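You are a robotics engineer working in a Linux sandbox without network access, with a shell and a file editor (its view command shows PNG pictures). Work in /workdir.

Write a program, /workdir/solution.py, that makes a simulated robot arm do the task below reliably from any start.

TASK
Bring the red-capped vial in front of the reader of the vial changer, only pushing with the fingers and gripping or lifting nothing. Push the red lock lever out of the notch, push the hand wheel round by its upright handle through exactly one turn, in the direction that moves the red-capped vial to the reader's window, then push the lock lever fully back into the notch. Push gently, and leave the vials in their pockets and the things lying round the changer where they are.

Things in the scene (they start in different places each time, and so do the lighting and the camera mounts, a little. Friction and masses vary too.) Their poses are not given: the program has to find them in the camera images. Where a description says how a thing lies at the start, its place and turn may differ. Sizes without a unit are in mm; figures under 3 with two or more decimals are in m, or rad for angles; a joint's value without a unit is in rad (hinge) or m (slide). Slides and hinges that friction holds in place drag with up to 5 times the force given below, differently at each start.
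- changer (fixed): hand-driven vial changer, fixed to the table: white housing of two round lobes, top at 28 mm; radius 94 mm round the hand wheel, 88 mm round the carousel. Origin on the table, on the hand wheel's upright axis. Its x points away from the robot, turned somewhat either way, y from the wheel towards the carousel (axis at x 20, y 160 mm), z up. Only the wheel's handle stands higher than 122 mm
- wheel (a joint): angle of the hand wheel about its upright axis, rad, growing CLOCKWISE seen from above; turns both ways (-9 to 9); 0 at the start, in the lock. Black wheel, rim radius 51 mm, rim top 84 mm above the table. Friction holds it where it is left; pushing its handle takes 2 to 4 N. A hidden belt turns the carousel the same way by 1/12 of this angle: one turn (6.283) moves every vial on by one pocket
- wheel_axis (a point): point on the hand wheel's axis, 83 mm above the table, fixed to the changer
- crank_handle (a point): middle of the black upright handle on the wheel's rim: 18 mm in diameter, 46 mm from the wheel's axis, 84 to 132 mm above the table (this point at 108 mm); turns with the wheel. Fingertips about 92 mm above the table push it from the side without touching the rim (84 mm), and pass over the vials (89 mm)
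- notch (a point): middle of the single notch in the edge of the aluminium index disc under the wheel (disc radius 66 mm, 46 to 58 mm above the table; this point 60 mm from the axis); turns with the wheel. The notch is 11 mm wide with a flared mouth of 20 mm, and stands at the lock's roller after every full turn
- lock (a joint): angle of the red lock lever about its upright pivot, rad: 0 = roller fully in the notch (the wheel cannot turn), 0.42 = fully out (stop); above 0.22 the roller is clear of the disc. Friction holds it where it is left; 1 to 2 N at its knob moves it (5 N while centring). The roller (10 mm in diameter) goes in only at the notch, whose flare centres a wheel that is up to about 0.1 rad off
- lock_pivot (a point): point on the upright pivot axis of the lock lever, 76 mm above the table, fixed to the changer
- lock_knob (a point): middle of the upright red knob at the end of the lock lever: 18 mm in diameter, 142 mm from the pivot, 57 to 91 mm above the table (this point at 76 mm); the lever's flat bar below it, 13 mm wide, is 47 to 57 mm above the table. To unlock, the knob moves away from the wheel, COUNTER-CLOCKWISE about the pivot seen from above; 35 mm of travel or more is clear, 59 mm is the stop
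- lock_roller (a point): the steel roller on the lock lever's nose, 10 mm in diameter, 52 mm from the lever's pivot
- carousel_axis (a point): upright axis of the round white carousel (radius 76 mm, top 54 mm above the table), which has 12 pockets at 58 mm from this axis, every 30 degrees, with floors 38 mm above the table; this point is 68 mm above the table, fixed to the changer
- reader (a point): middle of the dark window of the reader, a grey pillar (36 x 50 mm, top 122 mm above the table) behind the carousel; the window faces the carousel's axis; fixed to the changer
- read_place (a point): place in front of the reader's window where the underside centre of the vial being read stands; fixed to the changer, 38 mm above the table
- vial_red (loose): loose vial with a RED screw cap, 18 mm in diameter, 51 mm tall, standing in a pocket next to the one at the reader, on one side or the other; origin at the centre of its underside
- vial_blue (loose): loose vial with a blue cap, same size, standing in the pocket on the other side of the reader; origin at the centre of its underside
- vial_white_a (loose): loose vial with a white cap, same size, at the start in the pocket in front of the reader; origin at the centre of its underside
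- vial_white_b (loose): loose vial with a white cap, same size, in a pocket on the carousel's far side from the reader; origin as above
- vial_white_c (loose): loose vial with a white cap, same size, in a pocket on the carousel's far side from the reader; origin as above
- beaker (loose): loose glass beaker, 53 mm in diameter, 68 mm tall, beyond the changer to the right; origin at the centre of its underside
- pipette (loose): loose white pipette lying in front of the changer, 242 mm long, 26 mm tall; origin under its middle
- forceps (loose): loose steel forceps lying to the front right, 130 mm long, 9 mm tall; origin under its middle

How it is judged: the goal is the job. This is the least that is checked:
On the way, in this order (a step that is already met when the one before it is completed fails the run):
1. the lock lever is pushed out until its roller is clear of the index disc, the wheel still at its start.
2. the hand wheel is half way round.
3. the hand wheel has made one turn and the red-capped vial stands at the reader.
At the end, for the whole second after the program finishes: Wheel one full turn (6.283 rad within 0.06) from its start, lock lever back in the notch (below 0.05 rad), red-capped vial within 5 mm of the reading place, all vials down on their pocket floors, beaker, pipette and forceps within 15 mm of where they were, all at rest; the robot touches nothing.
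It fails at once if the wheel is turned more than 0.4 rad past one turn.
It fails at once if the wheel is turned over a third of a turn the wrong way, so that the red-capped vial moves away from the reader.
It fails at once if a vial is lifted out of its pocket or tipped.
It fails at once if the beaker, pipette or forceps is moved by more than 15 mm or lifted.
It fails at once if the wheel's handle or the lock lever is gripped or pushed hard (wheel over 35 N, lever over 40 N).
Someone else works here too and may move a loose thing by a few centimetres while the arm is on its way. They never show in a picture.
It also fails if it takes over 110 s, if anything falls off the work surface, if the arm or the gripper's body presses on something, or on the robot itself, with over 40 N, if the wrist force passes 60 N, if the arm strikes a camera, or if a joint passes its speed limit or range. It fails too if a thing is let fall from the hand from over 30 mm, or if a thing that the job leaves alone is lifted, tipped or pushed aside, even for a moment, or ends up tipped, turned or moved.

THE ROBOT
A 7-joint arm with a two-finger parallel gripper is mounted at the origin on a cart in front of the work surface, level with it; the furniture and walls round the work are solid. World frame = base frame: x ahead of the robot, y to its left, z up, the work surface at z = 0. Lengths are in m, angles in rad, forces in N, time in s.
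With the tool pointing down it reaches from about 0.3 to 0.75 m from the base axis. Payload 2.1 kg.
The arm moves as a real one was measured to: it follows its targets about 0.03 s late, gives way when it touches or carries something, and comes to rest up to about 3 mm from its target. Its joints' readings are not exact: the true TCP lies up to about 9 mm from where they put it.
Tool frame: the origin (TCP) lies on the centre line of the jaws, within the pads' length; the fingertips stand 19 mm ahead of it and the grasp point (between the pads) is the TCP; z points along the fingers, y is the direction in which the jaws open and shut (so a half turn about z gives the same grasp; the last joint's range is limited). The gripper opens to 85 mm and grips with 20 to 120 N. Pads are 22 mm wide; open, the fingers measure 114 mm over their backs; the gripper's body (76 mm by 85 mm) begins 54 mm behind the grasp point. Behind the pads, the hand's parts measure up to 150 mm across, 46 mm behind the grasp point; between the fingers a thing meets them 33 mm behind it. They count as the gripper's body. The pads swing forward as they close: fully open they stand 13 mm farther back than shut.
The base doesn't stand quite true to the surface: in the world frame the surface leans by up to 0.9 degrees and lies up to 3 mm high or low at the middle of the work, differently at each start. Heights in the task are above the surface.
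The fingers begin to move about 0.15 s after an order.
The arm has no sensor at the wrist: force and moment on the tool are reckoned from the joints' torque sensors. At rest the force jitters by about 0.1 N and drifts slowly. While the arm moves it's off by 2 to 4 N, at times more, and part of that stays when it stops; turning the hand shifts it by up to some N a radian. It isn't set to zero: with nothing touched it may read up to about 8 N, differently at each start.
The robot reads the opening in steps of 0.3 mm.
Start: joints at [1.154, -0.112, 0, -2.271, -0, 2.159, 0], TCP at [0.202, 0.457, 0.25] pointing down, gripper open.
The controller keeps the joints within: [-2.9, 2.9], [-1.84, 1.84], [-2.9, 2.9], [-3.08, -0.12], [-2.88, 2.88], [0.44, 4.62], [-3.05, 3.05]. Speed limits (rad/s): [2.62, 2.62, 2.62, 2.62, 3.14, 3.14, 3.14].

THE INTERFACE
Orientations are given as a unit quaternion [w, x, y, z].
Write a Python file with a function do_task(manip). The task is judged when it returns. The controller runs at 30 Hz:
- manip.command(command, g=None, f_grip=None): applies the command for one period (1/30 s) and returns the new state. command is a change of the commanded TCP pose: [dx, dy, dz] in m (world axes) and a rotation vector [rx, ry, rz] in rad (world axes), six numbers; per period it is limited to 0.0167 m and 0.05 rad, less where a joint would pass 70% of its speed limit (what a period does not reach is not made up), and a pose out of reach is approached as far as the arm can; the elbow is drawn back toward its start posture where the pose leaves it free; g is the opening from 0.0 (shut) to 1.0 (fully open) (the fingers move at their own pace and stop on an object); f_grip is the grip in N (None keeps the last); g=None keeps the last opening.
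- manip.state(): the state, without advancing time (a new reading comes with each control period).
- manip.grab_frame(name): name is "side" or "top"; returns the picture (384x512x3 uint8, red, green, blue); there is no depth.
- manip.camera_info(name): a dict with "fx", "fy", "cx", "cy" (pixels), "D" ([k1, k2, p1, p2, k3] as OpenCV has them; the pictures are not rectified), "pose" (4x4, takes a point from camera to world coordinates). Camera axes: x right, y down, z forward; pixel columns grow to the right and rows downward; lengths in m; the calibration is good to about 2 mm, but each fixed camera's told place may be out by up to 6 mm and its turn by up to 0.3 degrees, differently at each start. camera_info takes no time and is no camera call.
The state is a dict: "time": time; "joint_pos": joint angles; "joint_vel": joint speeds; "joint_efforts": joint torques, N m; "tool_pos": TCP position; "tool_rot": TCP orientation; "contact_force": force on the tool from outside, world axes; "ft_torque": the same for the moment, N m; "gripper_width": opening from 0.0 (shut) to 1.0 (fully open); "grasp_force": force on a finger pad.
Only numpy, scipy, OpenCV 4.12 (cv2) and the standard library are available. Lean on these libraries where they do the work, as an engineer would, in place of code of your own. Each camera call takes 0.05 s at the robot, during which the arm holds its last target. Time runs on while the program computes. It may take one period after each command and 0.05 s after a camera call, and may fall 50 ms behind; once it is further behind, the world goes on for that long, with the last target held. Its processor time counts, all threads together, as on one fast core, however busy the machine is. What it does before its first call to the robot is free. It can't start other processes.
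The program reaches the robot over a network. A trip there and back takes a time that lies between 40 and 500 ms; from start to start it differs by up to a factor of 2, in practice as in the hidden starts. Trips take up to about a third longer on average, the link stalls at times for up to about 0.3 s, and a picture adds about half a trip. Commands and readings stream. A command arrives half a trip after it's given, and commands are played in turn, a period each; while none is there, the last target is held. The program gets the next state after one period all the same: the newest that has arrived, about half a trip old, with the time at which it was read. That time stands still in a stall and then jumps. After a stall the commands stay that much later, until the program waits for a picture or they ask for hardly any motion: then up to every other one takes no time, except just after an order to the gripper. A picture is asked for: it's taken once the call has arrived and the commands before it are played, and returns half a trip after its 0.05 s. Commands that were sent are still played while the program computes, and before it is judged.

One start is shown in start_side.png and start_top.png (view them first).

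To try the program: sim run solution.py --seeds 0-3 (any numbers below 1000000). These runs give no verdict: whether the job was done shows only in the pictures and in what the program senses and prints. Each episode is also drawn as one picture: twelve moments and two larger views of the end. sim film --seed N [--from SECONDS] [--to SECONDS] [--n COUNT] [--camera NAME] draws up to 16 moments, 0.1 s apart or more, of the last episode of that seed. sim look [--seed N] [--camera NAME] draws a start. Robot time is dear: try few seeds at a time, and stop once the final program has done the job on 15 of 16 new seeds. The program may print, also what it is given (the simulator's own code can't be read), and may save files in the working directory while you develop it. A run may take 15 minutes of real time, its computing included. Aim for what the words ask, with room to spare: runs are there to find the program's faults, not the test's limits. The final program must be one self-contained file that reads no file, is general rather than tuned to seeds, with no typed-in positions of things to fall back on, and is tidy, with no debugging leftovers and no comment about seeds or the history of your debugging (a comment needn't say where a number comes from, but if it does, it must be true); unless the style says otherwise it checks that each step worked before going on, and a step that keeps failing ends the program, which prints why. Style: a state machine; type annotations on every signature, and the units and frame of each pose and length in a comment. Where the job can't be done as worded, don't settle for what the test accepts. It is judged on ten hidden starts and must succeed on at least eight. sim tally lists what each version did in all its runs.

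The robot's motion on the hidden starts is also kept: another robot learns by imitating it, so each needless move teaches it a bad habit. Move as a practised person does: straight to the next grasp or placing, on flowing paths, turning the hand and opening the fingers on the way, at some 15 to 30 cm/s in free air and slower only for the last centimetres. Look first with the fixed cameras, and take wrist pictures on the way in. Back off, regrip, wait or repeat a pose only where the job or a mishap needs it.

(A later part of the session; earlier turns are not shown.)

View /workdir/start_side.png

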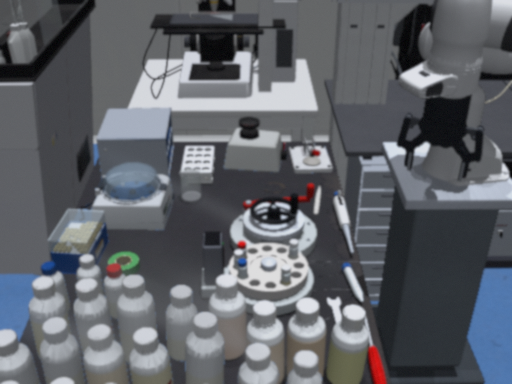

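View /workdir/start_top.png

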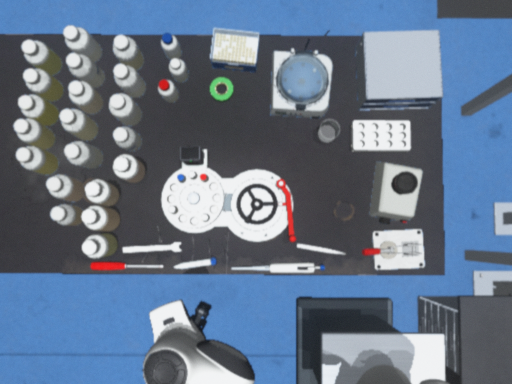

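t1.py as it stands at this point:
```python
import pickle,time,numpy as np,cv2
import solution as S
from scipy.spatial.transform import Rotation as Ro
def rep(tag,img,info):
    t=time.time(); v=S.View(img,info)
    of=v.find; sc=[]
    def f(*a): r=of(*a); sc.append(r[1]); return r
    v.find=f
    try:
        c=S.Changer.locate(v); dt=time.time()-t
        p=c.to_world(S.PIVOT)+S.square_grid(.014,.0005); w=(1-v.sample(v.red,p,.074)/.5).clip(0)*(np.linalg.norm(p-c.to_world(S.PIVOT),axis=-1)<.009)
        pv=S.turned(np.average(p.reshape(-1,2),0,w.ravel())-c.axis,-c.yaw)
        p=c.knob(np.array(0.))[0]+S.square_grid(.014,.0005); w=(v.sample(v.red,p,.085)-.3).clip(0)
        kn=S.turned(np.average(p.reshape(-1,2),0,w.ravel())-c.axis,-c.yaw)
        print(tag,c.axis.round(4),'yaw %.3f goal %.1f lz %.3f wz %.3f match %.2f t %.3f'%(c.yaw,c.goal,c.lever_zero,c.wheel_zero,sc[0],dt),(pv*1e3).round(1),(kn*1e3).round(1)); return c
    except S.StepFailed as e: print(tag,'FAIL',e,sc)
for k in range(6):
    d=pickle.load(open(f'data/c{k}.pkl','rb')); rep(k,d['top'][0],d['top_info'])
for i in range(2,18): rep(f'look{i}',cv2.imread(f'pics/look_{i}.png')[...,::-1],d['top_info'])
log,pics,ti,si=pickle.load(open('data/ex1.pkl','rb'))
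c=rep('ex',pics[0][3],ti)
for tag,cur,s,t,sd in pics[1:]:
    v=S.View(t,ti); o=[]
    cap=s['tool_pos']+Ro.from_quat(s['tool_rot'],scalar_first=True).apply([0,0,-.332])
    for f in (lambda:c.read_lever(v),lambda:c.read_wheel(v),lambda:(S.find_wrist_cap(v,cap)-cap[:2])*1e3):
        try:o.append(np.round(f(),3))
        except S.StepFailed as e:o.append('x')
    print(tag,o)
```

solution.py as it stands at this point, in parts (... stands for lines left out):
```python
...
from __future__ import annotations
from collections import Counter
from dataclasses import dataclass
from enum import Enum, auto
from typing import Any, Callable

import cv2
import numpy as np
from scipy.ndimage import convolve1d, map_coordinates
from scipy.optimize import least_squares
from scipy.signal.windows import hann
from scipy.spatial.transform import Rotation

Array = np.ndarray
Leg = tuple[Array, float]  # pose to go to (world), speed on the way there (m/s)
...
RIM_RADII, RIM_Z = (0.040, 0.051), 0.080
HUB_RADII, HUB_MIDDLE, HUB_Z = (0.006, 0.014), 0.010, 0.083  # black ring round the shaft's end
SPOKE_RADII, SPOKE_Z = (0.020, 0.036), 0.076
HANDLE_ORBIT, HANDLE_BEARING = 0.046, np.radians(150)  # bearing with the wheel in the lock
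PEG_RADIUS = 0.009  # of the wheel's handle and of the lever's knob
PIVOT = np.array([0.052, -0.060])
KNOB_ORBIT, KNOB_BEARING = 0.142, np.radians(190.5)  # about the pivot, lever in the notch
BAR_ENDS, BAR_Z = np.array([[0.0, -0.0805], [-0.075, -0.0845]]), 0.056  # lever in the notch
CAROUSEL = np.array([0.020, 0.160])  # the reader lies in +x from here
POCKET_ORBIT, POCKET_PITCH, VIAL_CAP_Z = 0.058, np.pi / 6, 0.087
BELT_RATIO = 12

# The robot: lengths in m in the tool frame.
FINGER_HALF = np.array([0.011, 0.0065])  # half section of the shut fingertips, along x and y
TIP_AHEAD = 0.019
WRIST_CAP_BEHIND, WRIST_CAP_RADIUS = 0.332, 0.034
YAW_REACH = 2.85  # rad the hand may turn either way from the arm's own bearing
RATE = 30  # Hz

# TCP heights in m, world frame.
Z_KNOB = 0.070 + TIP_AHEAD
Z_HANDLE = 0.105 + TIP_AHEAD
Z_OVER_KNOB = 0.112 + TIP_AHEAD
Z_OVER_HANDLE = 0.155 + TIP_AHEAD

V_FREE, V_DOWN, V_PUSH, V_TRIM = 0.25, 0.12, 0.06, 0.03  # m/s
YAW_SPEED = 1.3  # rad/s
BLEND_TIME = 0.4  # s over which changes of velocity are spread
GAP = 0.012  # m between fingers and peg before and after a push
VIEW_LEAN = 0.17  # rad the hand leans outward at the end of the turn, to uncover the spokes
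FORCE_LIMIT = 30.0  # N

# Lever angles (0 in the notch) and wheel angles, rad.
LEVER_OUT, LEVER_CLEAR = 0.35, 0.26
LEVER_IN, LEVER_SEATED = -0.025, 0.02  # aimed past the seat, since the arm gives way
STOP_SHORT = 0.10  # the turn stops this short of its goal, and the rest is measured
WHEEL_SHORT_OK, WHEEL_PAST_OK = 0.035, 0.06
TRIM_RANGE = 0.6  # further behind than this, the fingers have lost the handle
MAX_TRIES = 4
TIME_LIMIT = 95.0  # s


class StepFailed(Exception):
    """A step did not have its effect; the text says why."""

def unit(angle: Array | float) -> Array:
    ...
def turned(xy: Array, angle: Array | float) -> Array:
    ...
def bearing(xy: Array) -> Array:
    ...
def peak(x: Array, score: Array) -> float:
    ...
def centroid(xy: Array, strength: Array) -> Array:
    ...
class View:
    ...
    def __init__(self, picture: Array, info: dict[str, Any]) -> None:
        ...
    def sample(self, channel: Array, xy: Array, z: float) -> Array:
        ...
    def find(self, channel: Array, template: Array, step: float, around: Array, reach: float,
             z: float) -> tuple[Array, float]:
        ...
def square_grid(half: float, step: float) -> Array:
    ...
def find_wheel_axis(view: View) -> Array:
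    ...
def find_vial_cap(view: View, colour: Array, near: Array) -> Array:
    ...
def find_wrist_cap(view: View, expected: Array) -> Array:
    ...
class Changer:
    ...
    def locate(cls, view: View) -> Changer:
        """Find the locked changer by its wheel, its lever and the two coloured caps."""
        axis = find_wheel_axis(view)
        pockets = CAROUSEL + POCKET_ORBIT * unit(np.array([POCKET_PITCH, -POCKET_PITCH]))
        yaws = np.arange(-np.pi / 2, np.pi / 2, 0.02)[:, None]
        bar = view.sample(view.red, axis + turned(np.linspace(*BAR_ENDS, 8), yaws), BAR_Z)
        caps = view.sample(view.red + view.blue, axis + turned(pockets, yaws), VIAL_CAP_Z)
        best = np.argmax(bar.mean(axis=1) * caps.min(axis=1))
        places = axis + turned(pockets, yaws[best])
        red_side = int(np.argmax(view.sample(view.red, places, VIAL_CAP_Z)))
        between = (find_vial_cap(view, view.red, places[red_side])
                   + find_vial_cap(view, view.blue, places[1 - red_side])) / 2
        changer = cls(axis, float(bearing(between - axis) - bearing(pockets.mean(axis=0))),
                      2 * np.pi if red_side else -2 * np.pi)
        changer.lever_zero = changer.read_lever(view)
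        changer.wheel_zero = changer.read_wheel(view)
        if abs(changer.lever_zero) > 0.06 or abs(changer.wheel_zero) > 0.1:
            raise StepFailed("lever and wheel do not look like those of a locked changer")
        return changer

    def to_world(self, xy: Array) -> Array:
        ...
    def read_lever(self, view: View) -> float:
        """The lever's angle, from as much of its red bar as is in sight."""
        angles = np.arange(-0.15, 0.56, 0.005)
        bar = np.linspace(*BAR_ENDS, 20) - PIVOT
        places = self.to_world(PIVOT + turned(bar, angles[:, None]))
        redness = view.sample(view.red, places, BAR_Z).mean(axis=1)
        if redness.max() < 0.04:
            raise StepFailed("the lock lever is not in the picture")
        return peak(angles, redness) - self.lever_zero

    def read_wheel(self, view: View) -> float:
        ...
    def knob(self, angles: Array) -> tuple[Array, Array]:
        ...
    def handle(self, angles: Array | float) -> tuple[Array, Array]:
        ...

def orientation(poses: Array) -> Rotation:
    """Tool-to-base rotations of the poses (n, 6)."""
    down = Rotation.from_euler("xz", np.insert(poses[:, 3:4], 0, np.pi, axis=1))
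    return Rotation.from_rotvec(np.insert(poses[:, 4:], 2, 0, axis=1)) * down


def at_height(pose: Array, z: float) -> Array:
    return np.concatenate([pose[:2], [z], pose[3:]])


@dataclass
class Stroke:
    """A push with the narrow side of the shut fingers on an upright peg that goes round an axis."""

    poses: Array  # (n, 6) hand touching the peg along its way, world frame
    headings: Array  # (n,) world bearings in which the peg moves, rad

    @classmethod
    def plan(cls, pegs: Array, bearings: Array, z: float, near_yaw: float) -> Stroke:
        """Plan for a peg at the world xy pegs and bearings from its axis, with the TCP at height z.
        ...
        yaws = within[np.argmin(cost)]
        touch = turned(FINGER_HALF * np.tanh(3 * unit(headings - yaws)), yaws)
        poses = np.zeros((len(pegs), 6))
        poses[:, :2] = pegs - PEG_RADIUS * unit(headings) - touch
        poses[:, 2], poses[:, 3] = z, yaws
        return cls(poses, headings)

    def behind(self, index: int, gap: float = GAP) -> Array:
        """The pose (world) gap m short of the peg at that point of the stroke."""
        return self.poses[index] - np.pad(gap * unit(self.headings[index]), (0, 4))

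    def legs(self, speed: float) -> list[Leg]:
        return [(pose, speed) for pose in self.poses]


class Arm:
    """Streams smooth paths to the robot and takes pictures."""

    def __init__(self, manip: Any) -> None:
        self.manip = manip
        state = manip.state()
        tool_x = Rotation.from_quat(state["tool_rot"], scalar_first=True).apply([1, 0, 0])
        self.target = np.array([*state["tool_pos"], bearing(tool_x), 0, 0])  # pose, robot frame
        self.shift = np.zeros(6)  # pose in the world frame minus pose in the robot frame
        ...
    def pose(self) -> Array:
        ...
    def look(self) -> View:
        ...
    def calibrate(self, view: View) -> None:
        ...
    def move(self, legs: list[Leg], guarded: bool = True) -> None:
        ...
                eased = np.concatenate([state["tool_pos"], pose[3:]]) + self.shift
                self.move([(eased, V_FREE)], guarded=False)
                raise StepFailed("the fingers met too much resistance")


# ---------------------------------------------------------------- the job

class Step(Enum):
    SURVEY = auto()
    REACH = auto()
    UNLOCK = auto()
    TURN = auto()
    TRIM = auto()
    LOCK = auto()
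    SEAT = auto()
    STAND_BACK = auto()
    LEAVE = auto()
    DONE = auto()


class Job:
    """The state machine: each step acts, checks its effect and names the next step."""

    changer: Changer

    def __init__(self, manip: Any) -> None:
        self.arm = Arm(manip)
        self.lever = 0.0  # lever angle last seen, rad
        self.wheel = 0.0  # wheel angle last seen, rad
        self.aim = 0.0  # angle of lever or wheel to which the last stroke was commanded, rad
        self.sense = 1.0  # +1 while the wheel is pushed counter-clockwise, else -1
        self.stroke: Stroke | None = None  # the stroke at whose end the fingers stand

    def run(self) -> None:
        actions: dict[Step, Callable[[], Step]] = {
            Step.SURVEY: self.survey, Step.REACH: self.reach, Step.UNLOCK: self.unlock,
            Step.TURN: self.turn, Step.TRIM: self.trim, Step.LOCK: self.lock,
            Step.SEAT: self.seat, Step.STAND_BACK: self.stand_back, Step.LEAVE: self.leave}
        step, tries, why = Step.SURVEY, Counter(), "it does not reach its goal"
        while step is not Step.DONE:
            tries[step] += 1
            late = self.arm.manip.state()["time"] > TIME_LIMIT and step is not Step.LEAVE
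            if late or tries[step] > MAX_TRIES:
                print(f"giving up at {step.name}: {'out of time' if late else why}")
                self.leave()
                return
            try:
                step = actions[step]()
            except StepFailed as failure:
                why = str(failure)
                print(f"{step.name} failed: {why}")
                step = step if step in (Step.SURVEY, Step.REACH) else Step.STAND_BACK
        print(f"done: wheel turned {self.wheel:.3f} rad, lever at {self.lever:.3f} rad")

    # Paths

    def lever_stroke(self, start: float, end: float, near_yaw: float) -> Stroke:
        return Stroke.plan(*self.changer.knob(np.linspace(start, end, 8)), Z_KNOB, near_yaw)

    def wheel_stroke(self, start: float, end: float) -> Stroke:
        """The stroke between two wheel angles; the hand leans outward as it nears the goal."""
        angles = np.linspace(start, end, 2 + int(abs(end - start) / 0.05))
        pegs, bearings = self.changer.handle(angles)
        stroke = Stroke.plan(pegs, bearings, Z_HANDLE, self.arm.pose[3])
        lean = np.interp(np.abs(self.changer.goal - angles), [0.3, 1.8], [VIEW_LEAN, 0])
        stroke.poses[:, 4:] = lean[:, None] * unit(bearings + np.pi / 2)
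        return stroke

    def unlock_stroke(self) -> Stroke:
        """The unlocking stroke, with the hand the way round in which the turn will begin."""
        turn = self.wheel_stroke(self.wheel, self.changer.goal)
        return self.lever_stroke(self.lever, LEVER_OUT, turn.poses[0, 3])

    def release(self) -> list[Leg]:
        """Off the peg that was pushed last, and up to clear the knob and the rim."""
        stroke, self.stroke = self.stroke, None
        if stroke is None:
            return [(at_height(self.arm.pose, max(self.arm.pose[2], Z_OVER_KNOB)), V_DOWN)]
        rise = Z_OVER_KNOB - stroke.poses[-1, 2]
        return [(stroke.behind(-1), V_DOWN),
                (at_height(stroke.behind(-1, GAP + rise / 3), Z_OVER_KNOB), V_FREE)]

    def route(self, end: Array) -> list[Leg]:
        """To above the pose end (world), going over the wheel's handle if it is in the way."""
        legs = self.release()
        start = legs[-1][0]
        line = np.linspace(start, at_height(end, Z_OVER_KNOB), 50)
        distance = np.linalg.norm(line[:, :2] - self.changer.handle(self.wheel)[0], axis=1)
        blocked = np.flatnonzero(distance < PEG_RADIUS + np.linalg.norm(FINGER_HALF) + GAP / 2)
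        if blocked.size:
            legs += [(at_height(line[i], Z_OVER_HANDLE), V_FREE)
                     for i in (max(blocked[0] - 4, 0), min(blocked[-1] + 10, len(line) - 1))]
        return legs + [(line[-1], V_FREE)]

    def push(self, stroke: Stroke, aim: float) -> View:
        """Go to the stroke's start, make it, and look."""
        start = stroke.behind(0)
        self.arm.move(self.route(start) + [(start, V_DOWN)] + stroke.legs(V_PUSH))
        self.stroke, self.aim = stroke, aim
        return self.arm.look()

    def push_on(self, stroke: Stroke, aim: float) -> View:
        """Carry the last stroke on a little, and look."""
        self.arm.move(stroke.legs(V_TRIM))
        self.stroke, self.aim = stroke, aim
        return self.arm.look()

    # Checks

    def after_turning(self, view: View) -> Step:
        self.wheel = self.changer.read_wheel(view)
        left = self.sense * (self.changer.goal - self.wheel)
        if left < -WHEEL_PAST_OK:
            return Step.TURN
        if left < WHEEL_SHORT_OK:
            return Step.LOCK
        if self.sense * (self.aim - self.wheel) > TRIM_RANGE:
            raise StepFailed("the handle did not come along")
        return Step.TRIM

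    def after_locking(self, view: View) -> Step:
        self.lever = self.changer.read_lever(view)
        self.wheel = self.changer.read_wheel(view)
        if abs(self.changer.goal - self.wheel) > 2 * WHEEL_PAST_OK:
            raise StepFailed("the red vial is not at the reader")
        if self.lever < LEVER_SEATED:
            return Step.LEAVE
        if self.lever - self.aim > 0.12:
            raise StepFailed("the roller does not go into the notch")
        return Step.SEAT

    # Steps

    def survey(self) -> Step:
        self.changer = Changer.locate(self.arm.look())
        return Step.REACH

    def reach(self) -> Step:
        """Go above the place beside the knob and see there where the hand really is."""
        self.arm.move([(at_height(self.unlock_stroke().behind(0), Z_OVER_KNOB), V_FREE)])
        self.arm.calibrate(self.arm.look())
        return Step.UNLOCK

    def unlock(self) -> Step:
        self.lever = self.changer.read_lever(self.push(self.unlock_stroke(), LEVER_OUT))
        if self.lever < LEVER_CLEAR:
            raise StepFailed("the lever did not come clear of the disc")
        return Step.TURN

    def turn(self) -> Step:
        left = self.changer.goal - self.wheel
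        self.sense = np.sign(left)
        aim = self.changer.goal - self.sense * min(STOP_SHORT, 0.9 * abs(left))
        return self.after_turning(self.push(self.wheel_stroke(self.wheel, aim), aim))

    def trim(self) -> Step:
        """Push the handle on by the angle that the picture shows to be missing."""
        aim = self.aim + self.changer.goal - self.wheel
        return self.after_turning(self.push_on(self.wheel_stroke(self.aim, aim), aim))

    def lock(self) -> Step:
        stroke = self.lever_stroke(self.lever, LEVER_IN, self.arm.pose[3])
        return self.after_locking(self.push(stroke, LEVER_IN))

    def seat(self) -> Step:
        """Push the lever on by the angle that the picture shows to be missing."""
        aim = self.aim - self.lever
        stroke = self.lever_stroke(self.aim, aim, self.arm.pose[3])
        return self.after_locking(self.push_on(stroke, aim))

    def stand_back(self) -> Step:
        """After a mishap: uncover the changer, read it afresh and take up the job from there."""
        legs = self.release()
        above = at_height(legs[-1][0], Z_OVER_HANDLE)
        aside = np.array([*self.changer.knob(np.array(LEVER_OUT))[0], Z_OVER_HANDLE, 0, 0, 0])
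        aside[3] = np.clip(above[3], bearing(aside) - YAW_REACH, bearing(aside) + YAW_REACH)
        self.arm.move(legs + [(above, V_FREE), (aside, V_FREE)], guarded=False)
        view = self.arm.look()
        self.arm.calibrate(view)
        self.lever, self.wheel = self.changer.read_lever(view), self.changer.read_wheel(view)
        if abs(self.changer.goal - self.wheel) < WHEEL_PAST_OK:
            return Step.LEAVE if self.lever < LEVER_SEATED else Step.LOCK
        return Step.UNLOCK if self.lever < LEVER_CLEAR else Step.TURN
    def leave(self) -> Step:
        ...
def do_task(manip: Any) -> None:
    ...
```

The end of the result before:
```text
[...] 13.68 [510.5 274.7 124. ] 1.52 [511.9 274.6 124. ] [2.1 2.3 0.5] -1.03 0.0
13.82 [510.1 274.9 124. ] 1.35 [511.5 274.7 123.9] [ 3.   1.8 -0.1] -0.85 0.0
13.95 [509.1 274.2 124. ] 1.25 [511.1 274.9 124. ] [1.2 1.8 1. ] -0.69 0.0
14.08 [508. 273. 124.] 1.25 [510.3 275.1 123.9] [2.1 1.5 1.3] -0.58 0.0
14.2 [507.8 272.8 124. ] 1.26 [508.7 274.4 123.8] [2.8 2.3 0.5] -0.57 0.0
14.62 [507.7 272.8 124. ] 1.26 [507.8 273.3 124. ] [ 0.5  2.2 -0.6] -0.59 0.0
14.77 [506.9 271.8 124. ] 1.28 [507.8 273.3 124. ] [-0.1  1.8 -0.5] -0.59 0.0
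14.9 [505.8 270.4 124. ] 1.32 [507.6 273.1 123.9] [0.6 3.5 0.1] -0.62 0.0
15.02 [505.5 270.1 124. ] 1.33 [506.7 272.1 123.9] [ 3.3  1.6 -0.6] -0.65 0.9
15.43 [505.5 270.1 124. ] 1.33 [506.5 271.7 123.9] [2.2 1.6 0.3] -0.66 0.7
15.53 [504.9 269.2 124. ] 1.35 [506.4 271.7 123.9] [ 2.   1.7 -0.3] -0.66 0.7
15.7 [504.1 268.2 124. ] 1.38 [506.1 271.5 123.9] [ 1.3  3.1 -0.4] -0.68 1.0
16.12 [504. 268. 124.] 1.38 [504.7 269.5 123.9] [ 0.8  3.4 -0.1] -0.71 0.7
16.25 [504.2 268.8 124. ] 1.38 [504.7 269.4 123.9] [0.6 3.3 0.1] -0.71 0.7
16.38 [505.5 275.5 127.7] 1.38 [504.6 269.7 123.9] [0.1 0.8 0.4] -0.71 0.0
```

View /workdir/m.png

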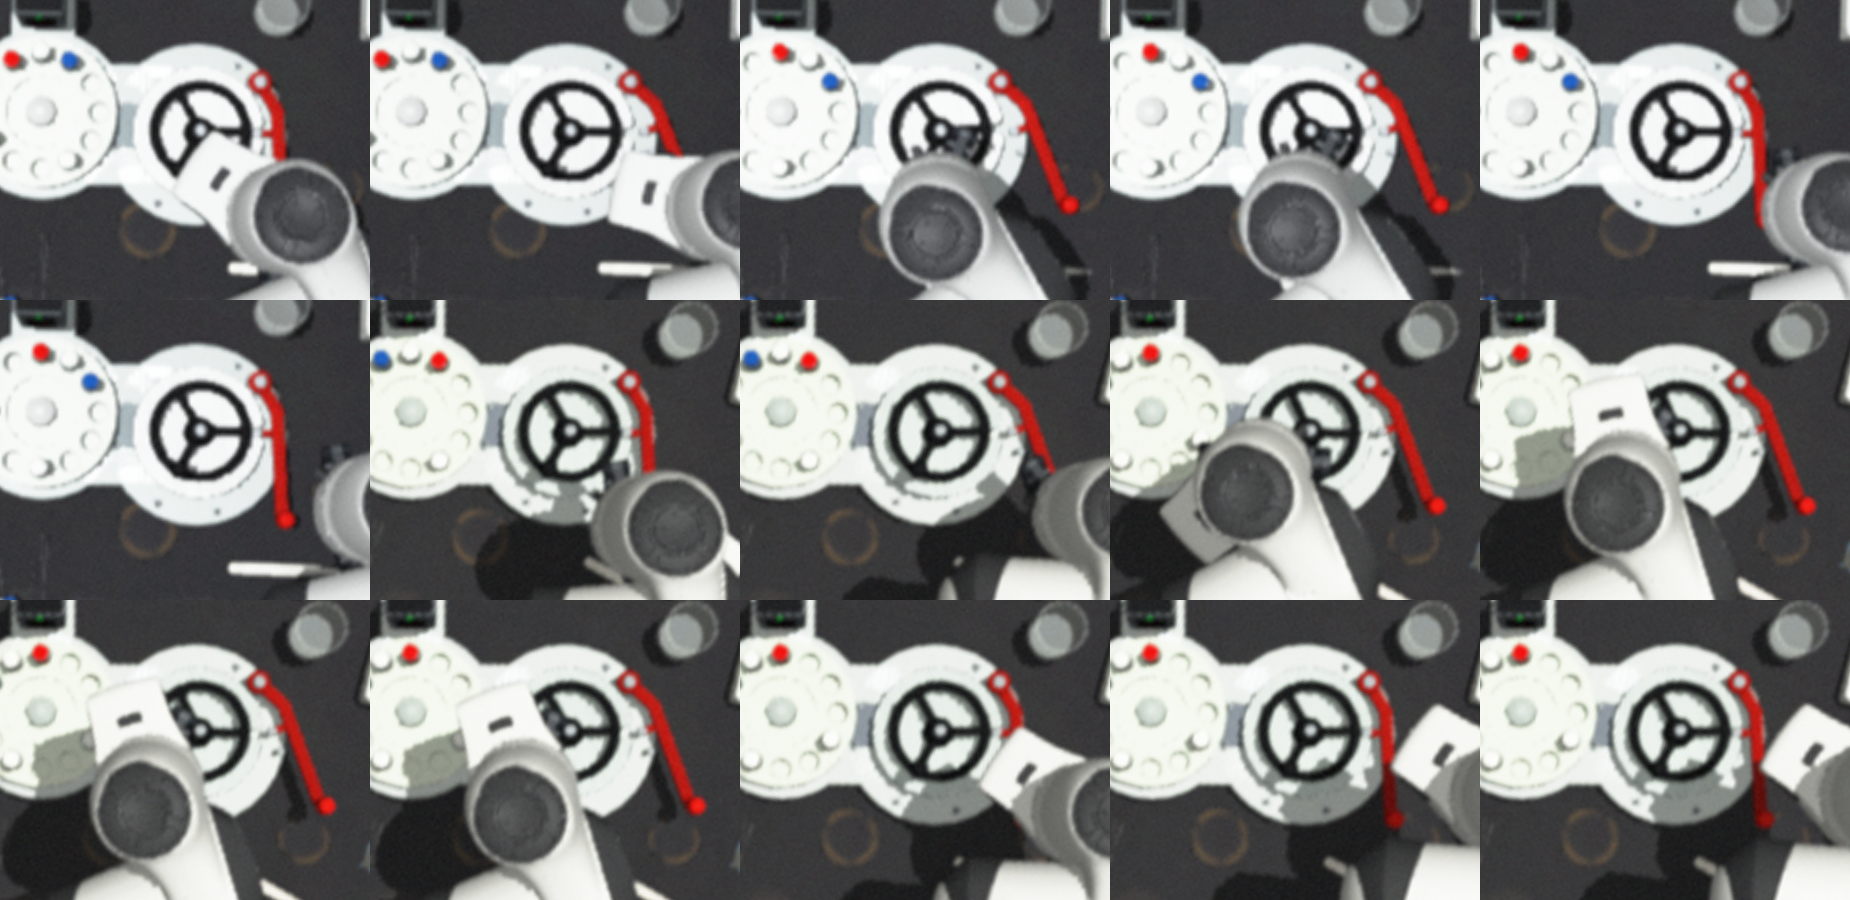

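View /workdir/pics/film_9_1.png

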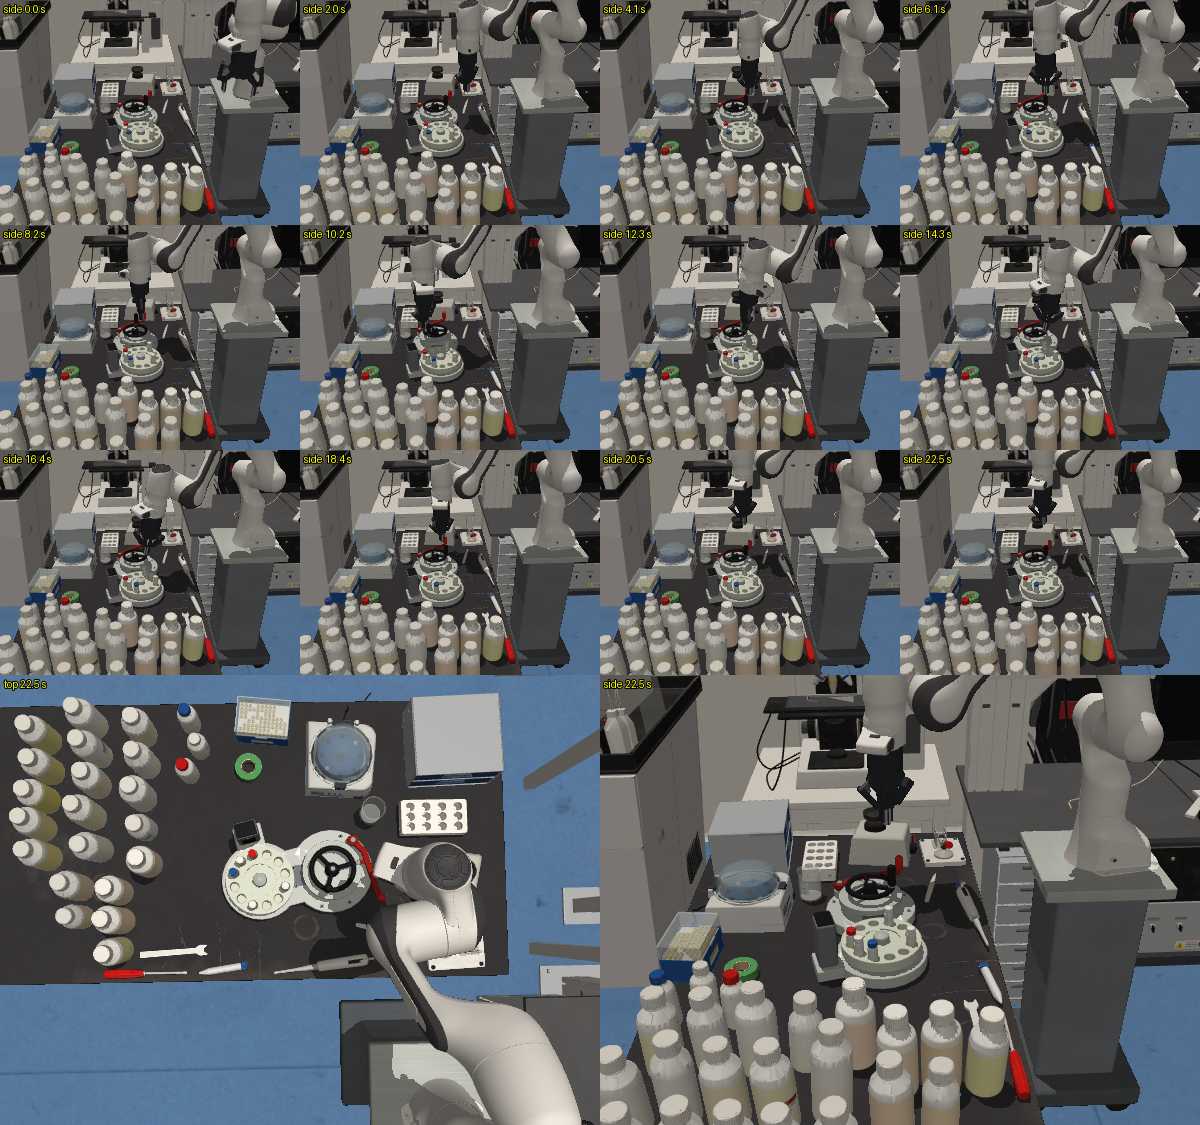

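```bash
cd /workdir; python3 - <<'E'
s=open('solution.py').read()
a=s.index("class Step(Enum):")
s=s[:a]+'''class Step(Enum):
    SURVEY = auto()
    REACH = auto()
    UNLOCK = auto()
    TURN = auto()
    TRIM = auto()
    LOCK = auto()
    INSPECT = auto()
    DONE = auto()


class Job:
    """The state machine: each step acts, checks its effect and names the next step."""

    changer: Changer

    def __init__(self, manip: Any) -> None:
        self.arm = Arm(manip)
        self.lever = 0.0  # lever angle last seen, rad
        self.wheel = 0.0  # wheel angle last seen, rad
        self.wheel_aim = 0.0  # wheel angle to which the hand was last sent, rad
        self.lock_aim = LEVER_IN  # lever angle to which the hand is sent for locking, rad
        self.sense = 1.0  # +1 while the wheel is pushed counter-clockwise, else -1
        self.heading: float | None = None  # world bearing of the push while at a peg, rad
        self.trouble = ""  # what last went amiss

    def run(self) -> None:
        actions: dict[Step, Callable[[], Step]] = {
            Step.SURVEY: self.survey, Step.REACH: self.reach, Step.UNLOCK: self.unlock,
            Step.TURN: self.turn, Step.TRIM: self.trim, Step.LOCK: self.lock,
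            Step.INSPECT: self.inspect}
        step, tries = Step.SURVEY, Counter()
        while step is not Step.DONE:
            tries[step] += 1
            late = self.arm.manip.state()["time"] > TIME_LIMIT
            if late or tries[step] > MAX_TRIES:
                print(f"giving up at {step.name}: {'out of time' if late else self.trouble}")
                self.arm.move(self.release(), guarded=False)
                return
            try:
                step = actions[step]()
            except StepFailed as failure:
                self.trouble = str(failure)
                print(f"{step.name} failed: {failure}")
                step = step if step in (Step.SURVEY, Step.REACH) else Step.INSPECT
        print(f"done: wheel at {self.wheel:.3f} rad, lever at {self.lever:.3f} rad")

    # Paths

    def lever_stroke(self, end: float, near_yaw: float) -> Stroke:
        """The stroke that takes the lever to the angle end."""
        return Stroke.plan(*self.changer.knob(np.linspace(self.lever, end, 8)), Z_KNOB, near_yaw)

    def wheel_stroke(self, end: float) -> Stroke:
        """The stroke that takes the wheel to the angle end, leaning outward near the goal."""
        angles = np.linspace(self.wheel, end, 2 + int(abs(end - self.wheel) / 0.05))
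        pegs, bearings = self.changer.handle(angles)
        stroke = Stroke.plan(pegs, bearings, Z_HANDLE, self.arm.pose[3])
        lean = np.interp(np.abs(self.changer.goal - angles), LEAN_SPAN, [VIEW_LEAN, 0])
        stroke.poses[:, 4:] = lean[:, None] * unit(bearings + np.pi / 2)
        return stroke

    def unlock_stroke(self) -> Stroke:
        """The unlocking stroke, with the hand the way round in which the turn will begin."""
        return self.lever_stroke(LEVER_OUT, self.wheel_stroke(self.changer.goal).poses[0, 3])

    def release(self) -> list[Leg]:
        """Off the peg that was pushed last, and up to clear the knob and the rim."""
        pose, heading, self.heading = self.arm.pose, self.heading, None
        if heading is None:
            return [(at_height(pose, max(pose[2], Z_OVER_KNOB)), V_DOWN)]
        clear = shifted(pose, -(GAP + (Z_OVER_KNOB - pose[2]) / 3) * unit(heading))
        return [(shifted(pose, -GAP / 2 * unit(heading)), V_DOWN),
                (at_height(clear, Z_OVER_KNOB), V_RISE)]

    def route(self, end: Array) -> list[Leg]:
        """To above the pose end (world), curving round the wheel's handle if it is in the way."""
        legs = self.release()
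        line = np.linspace(legs[-1][0], at_height(end, Z_OVER_KNOB), 40)
        handle = self.changer.handle(self.wheel)[0]
        offsets = line[:, :2] - handle
        distances = np.linalg.norm(offsets, axis=1)
        if distances.min() < min(HANDLE_BERTH, distances[0], distances[-1]) - 0.002:
            nearest = np.argmin(distances)
            across = unit(bearing(line[-1] - line[0]) + np.pi / 2)
            aside = offsets[nearest] @ across
            bulge = CubicSpline([0, nearest, len(line) - 1],
                                [0, np.copysign(HANDLE_BERTH, aside) - aside, 0], bc_type="natural")
            line[:, :2] += bulge(np.arange(len(line)))[:, None] * across
        return legs + [(pose, V_FREE) for pose in line[1:]]

    def push(self, stroke: Stroke) -> None:
        """Go to the stroke's start and make it, all in one motion."""
        start = shifted(stroke.poses[0], -GAP * unit(stroke.headings[0]))
        self.arm.move(self.route(start) + [(start, V_DOWN)] + [(p, V_PUSH) for p in stroke.poses])
        self.heading = stroke.headings[-1]

    # Steps

    def survey(self) -> Step:
        self.changer = Changer.locate(self.arm.look())
        return Step.REACH

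    def reach(self) -> Step:
        """Go above the place beside the knob and see there where the hand really is."""
        stroke = self.unlock_stroke()
        start = shifted(stroke.poses[0], -GAP * unit(stroke.headings[0]))
        self.arm.move([(at_height(start, Z_OVER_KNOB), V_FREE)])
        self.arm.calibrate(self.arm.look())
        return Step.UNLOCK

    def unlock(self) -> Step:
        self.push(self.unlock_stroke())
        self.lever = self.changer.read_lever(self.arm.look())
        if self.lever < LEVER_CLEAR:
            raise StepFailed("the lever did not come clear of the disc")
        return Step.TURN

    def turn(self) -> Step:
        left = self.changer.goal - self.wheel
        self.sense = np.sign(left)
        self.wheel_aim = self.changer.goal - self.sense * STOP_SHORT
        self.push(self.wheel_stroke(self.wheel_aim))
        return self.check_wheel()

    def trim(self) -> Step:
        """Push the handle on by the angle that the picture showed to be missing."""
        angles = self.wheel_aim + np.linspace(0, self.changer.goal - self.wheel, 5)
        pegs, _ = self.changer.handle(angles)
        self.arm.move([(shifted(self.arm.pose, peg - pegs[0]), V_TRIM) for peg in pegs])
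        self.wheel_aim = angles[-1]
        return self.check_wheel()

    def check_wheel(self) -> Step:
        self.wheel = self.changer.read_wheel(self.arm.look())
        left = self.sense * (self.changer.goal - self.wheel)
        if -WHEEL_PAST_OK < left < WHEEL_SHORT_OK:
            return Step.LOCK
        if left < 0:
            raise StepFailed("the wheel went past the notch")
        if self.sense * (self.wheel_aim - self.wheel) > TRIM_RANGE:
            raise StepFailed("the handle did not come along")
        self.trouble = "the wheel stays short of the notch"
        return Step.TRIM

    def lock(self) -> Step:
        """Push the lever home; the hand hides it there, so the inspection checks it."""
        self.push(self.lever_stroke(self.lock_aim, self.arm.pose[3]))
        self.lock_aim = max(self.lock_aim + LEVER_IN, 4 * LEVER_IN)  # firmer if it takes another go
        self.trouble = "the roller does not go fully into the notch"
        return Step.INSPECT

    def inspect(self) -> Step:
        """Draw back from the changer, read it afresh, and finish or take up the job from there."""
        rest = np.array([*self.changer.to_world(REST_PLACE), Z_OVER_KNOB, 0, 0, 0])
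        rest[3] = np.clip(self.arm.pose[3], bearing(rest) - YAW_REACH, bearing(rest) + YAW_REACH)
        self.arm.move(self.route(rest), guarded=False)
        view = self.arm.look()
        self.lever, self.wheel = self.changer.read_lever(view), self.changer.read_wheel(view)
        off = abs(self.changer.goal - self.wheel)
        if self.lever < LEVER_SEATED and off < FLARE:
            return Step.DONE
        if off < WHEEL_PAST_OK:
            return Step.LOCK
        return Step.UNLOCK if self.lever < LEVER_CLEAR else Step.TURN


def do_task(manip: Any) -> None:
    Job(manip).run()
'''
a=s.index("\n    def behind("); b=s.index("\n\nclass Arm:")
s=s[:a]+s[b:]
s=s.replace('''def at_height(pose: Array, z: float) -> Array:
    return np.concatenate([pose[:2], [z], pose[3:]])
''','''def at_height(pose: Array, z: float) -> Array:
    """The pose with its TCP at the height z, m."""
    return np.concatenate([pose[:2], [z], pose[3:]])


def shifted(pose: Array, xy: Array) -> Array:
    """The pose moved by the level offset xy, m."""
    return pose + np.pad(xy, (0, 4))
''')
s=s.replace("Z_OVER_HANDLE = 0.155 + TIP_AHEAD\n","")
s=s.replace("from scipy.ndimage","from scipy.interpolate import CubicSpline\nfrom scipy.ndimage")
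s=s.replace("V_FREE, V_DOWN, V_PUSH, V_TRIM = 0.25, 0.12, 0.06, 0.03","V_FREE, V_RISE, V_DOWN, V_PUSH, V_TRIM = 0.25, 0.15, 0.10, 0.06, 0.03")
s=s.replace("BLEND_TIME = 0.4","BLEND_TIME = 0.6")
s=s.replace("VIEW_LEAN = 0.17","HANDLE_BERTH = 0.040  # m between TCP and handle's axis when passing it\nREST_PLACE = np.array([-0.150, -0.150])  # m, changer frame: here the hand hides nothing\nVIEW_LEAN = 0.20")
s=s.replace("FORCE_LIMIT =","LEAN_SPAN = (0.3, 2.0)  # rad of wheel angle before the goal over which that lean comes in\nFORCE_LIMIT =")
s=s.replace("LEVER_IN, LEVER_SEATED = -0.025, 0.02","LEVER_IN, LEVER_SEATED = -0.02, 0.025")
s=s.replace("STOP_SHORT = 0.10","STOP_SHORT = 0.05")
s=s.replace("TRIM_RANGE =","FLARE = 0.1  # the notch takes the roller from a wheel that is this far off\nTRIM_RANGE =")
s=s.replace("MAX_TRIES = 4","MAX_TRIES = 5")
s=s.replace("BAR_ENDS, BAR_Z = np.array([[0.0, -0.0805], [-0.075, -0.0845]]), 0.056  # lever in the notch",
"BAR = np.vstack([np.linspace([0.031, -0.0725], [0.023, -0.077], 3),  # middle line, lever in the notch\n                 np.linspace([0.012, -0.0795], [-0.075, -0.0845], 20)])\nBAR_Z = 0.056")
s=s.replace("np.linspace(*BAR_ENDS, 8)","BAR").replace("        bar = np.linspace(*BAR_ENDS, 20) - PIVOT\n","").replace("turned(bar, angles","turned(BAR - PIVOT, angles")
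open('solution.py','w').write(s)
w=open('wrap.txt').read().replace("lock seat stand_back leave","lock inspect").replace("j.aim","j.wheel_aim"); open('wrap.txt','w').write(w)
E
cat > t4.py <<'E'
import numpy as np,cv2,solution as S
class M:
    def __init__(s): s.P=[]
    def state(s): return dict(time=0,tool_pos=np.array([.202,.457,.25]),tool_rot=np.array([0,.8381,.5455,0]),contact_force=np.zeros(3))
    def command(s,c,**k):
        assert np.linalg.norm(c[:3])<.0167 and np.linalg.norm(c[3:])<.05,c
        s.P.append(s.j.arm.target.copy()); return s.state()
def gap(P,c,top):
    d=np.abs(S.turned(c-P[:,:2],-P[:,3]))-S.FINGER_HALF; h=np.linalg.norm(d.clip(0),axis=1)-.009
    return np.maximum(h,P[:,2]-.019-top)
ims=[]
for yaw in (-.7,-.2,.3):
  for goal in (-1,1):
    m=M(); j=m.j=S.Job(m); c=j.changer=S.Changer(np.array([.52,.27]),yaw,goal*2*np.pi)
    j.arm.look=lambda:None; j.arm.calibrate=lambda v:None; segs=[]
    def run(f,l,w):
        c.read_lever=lambda v:l; c.read_wheel=lambda v:w; n=len(m.P); f(); segs.append(np.array(m.P[n:])); return segs[-1]
    H=c.handle(0.)[0]; K0=c.knob(np.array(0.))[0]; K1=c.knob(np.array(.33))[0]
    A=run(j.reach,0,0); B=run(j.unlock,.33,0); C=run(j.turn,.33,c.goal); D=run(j.lock,0,c.goal); E=run(j.inspect,0,c.goal)
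    def pre(P,z): return P[:np.flatnonzero(P[:,2]>z+.003)[-1]]
    Cp=pre(C,S.Z_HANDLE); Dp=pre(D,S.Z_KNOB+.012)
    rim=lambda P:np.maximum(np.linalg.norm(P[:,:2]-c.axis,axis=1)-.051-.013,P[:,2]-.019-.084).min()
    print(yaw,goal,'T',[round(len(x)/30,1) for x in segs],'handle',np.round([gap(x,H,.132).min()*1e3 for x in (A,B,Cp,D[14:],E)]),'knob',np.round([gap(pre(B,S.Z_KNOB+.012),K0,.091).min()*1e3,gap(C[14:],K1,.091).min()*1e3,gap(Dp,K1,.091).min()*1e3,gap(E[14:],K0,.091).min()*1e3]),'rim',round(rim(np.vstack(segs))*1e3),'acc %.1f'%(np.linalg.norm(np.diff(np.vstack(segs)[:,:3],2,axis=0),axis=1).max()*900))
    im=np.full((600,600,3),255,np.uint8); px=lambda p:tuple(int(v) for v in (250-(p[1]-.27)*1800,200-(p[0]-.52)*1800))
    for p,r in ((c.axis,.051),(H,.009),(K0,.009),(K1,.009)): cv2.circle(im,px(p),int(r*1800),(0,0,0),1)
    for P,col in zip(segs,((128,128,128),(0,0,255),(0,160,0),(255,0,0),(200,0,200))):
        for p in P: cv2.circle(im,px(p),2,col,-1)
    ims.append(im)
cv2.imwrite('m.png',np.vstack([np.hstack(ims[0::2]),np.hstack(ims[1::2])]))
E
python3 t4.py; python3 t1.py | cut -c1-70 | sed -n '1,6p;24,27p'; python3 -c "
import pickle,numpy as np
for k in range(6): print(pickle.load(open(f'data/c{k}.pkl','rb'))['top_info']['pose'][:3,3])
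log=pickle.load(open('data/r000.pkl','rb'))[0]
F=np.array([s['contact_force']-log[0][1]['contact_force'] for c,s in log]); i=np.linalg.norm(F,axis=1).argmax(); print(log[i][1]['time'],F[i-4:i+5].round(1))"
```

View /workdir/m.png

```text
-0.7 -1 T [1.8, 2.1, 8.0, 2.8, 1.3] handle [ 73.  73.  12.  28. 112.] knob [12. 10. 10. 10.] rim 21 acc 0.9
-0.7 1 T [3.1, 2.1, 7.3, 3.8, 1.3] handle [ 73.  73.   7.   9. 112.] knob [12. 10. 11. 10.] rim 21 acc 1.0
-0.2 -1 T [1.9, 2.1, 7.6, 3.0, 1.3] handle [ 73.  73.  14.  25. 112.] knob [12. 10. 11. 10.] rim 21 acc 0.9
-0.2 1 T [2.7, 2.1, 7.3, 3.4, 1.3] handle [ 73.  73.   4.  10. 112.] knob [12. 10. 11. 10.] rim 21 acc 1.0
0.3 -1 T [2.1, 2.1, 7.2, 3.0, 1.3] handle [ 63.  73.  16.  25. 112.] knob [12. 10. 11. 10.] rim 21 acc 0.9
0.3 1 T [2.3, 2.1, 7.3, 3.1, 1.3] handle [ 65.  73.   4.   9. 112.] knob [12. 10. 11. 10.] rim 21 acc 1.0
0 [0.5229 0.2516] yaw 0.024 goal -6.3 lz -0.000 wz -0.026 match 0.77 t
1 [0.5429 0.2478] yaw 0.251 goal 6.3 lz -0.006 wz 0.000 match 0.75 t 0
2 [0.5019 0.2675] yaw 0.147 goal -6.3 lz 0.005 wz 0.000 match 0.77 t 0
3 [0.4898 0.2884] yaw -0.372 goal 6.3 lz 0.010 wz -0.006 match 0.80 t 
4 [0.5588 0.2317] yaw -0.003 goal 6.3 lz -0.006 wz -0.037 match 0.75 t
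5 [0.5399 0.2718] yaw -0.091 goal -6.3 lz -0.005 wz 0.007 match 0.79 t
pre [np.float64(-0.013), np.float64(-0.0), array([3.002, 4.069])]
out [np.float64(0.321), np.float64(-0.001), array([3.839, 3.745])]
w0 [np.float64(0.33), np.float64(0.011), array([3.29 , 4.191])]
w1 [np.float64(0.325), 'x', array([3.273, 4.607])]
[0.42058492 0.32820167 1.405216  ]
[0.43736328 0.3303914  1.39864756]
[0.40037468 0.31516003 1.41805997]
[0.43448625 0.33114366 1.39810329]
[0.40250347 0.30687352 1.42588759]
[0.39700398 0.30927808 1.42366295]
15.625 [[  4.  -12.   -1. ]
 [  4.1 -12.1  -1.9]
 [  5.5 -11.8  -1.1]
 [  5.1 -11.2  -1.4]
 [  8.2 -19.2   0. ]
 [  5.2 -11.8  -0.9]
 [  5.2 -11.7  -1. ]
 [  5.1 -11.8  -0.9]
 [  5.1 -12.1  -0.9]]
```

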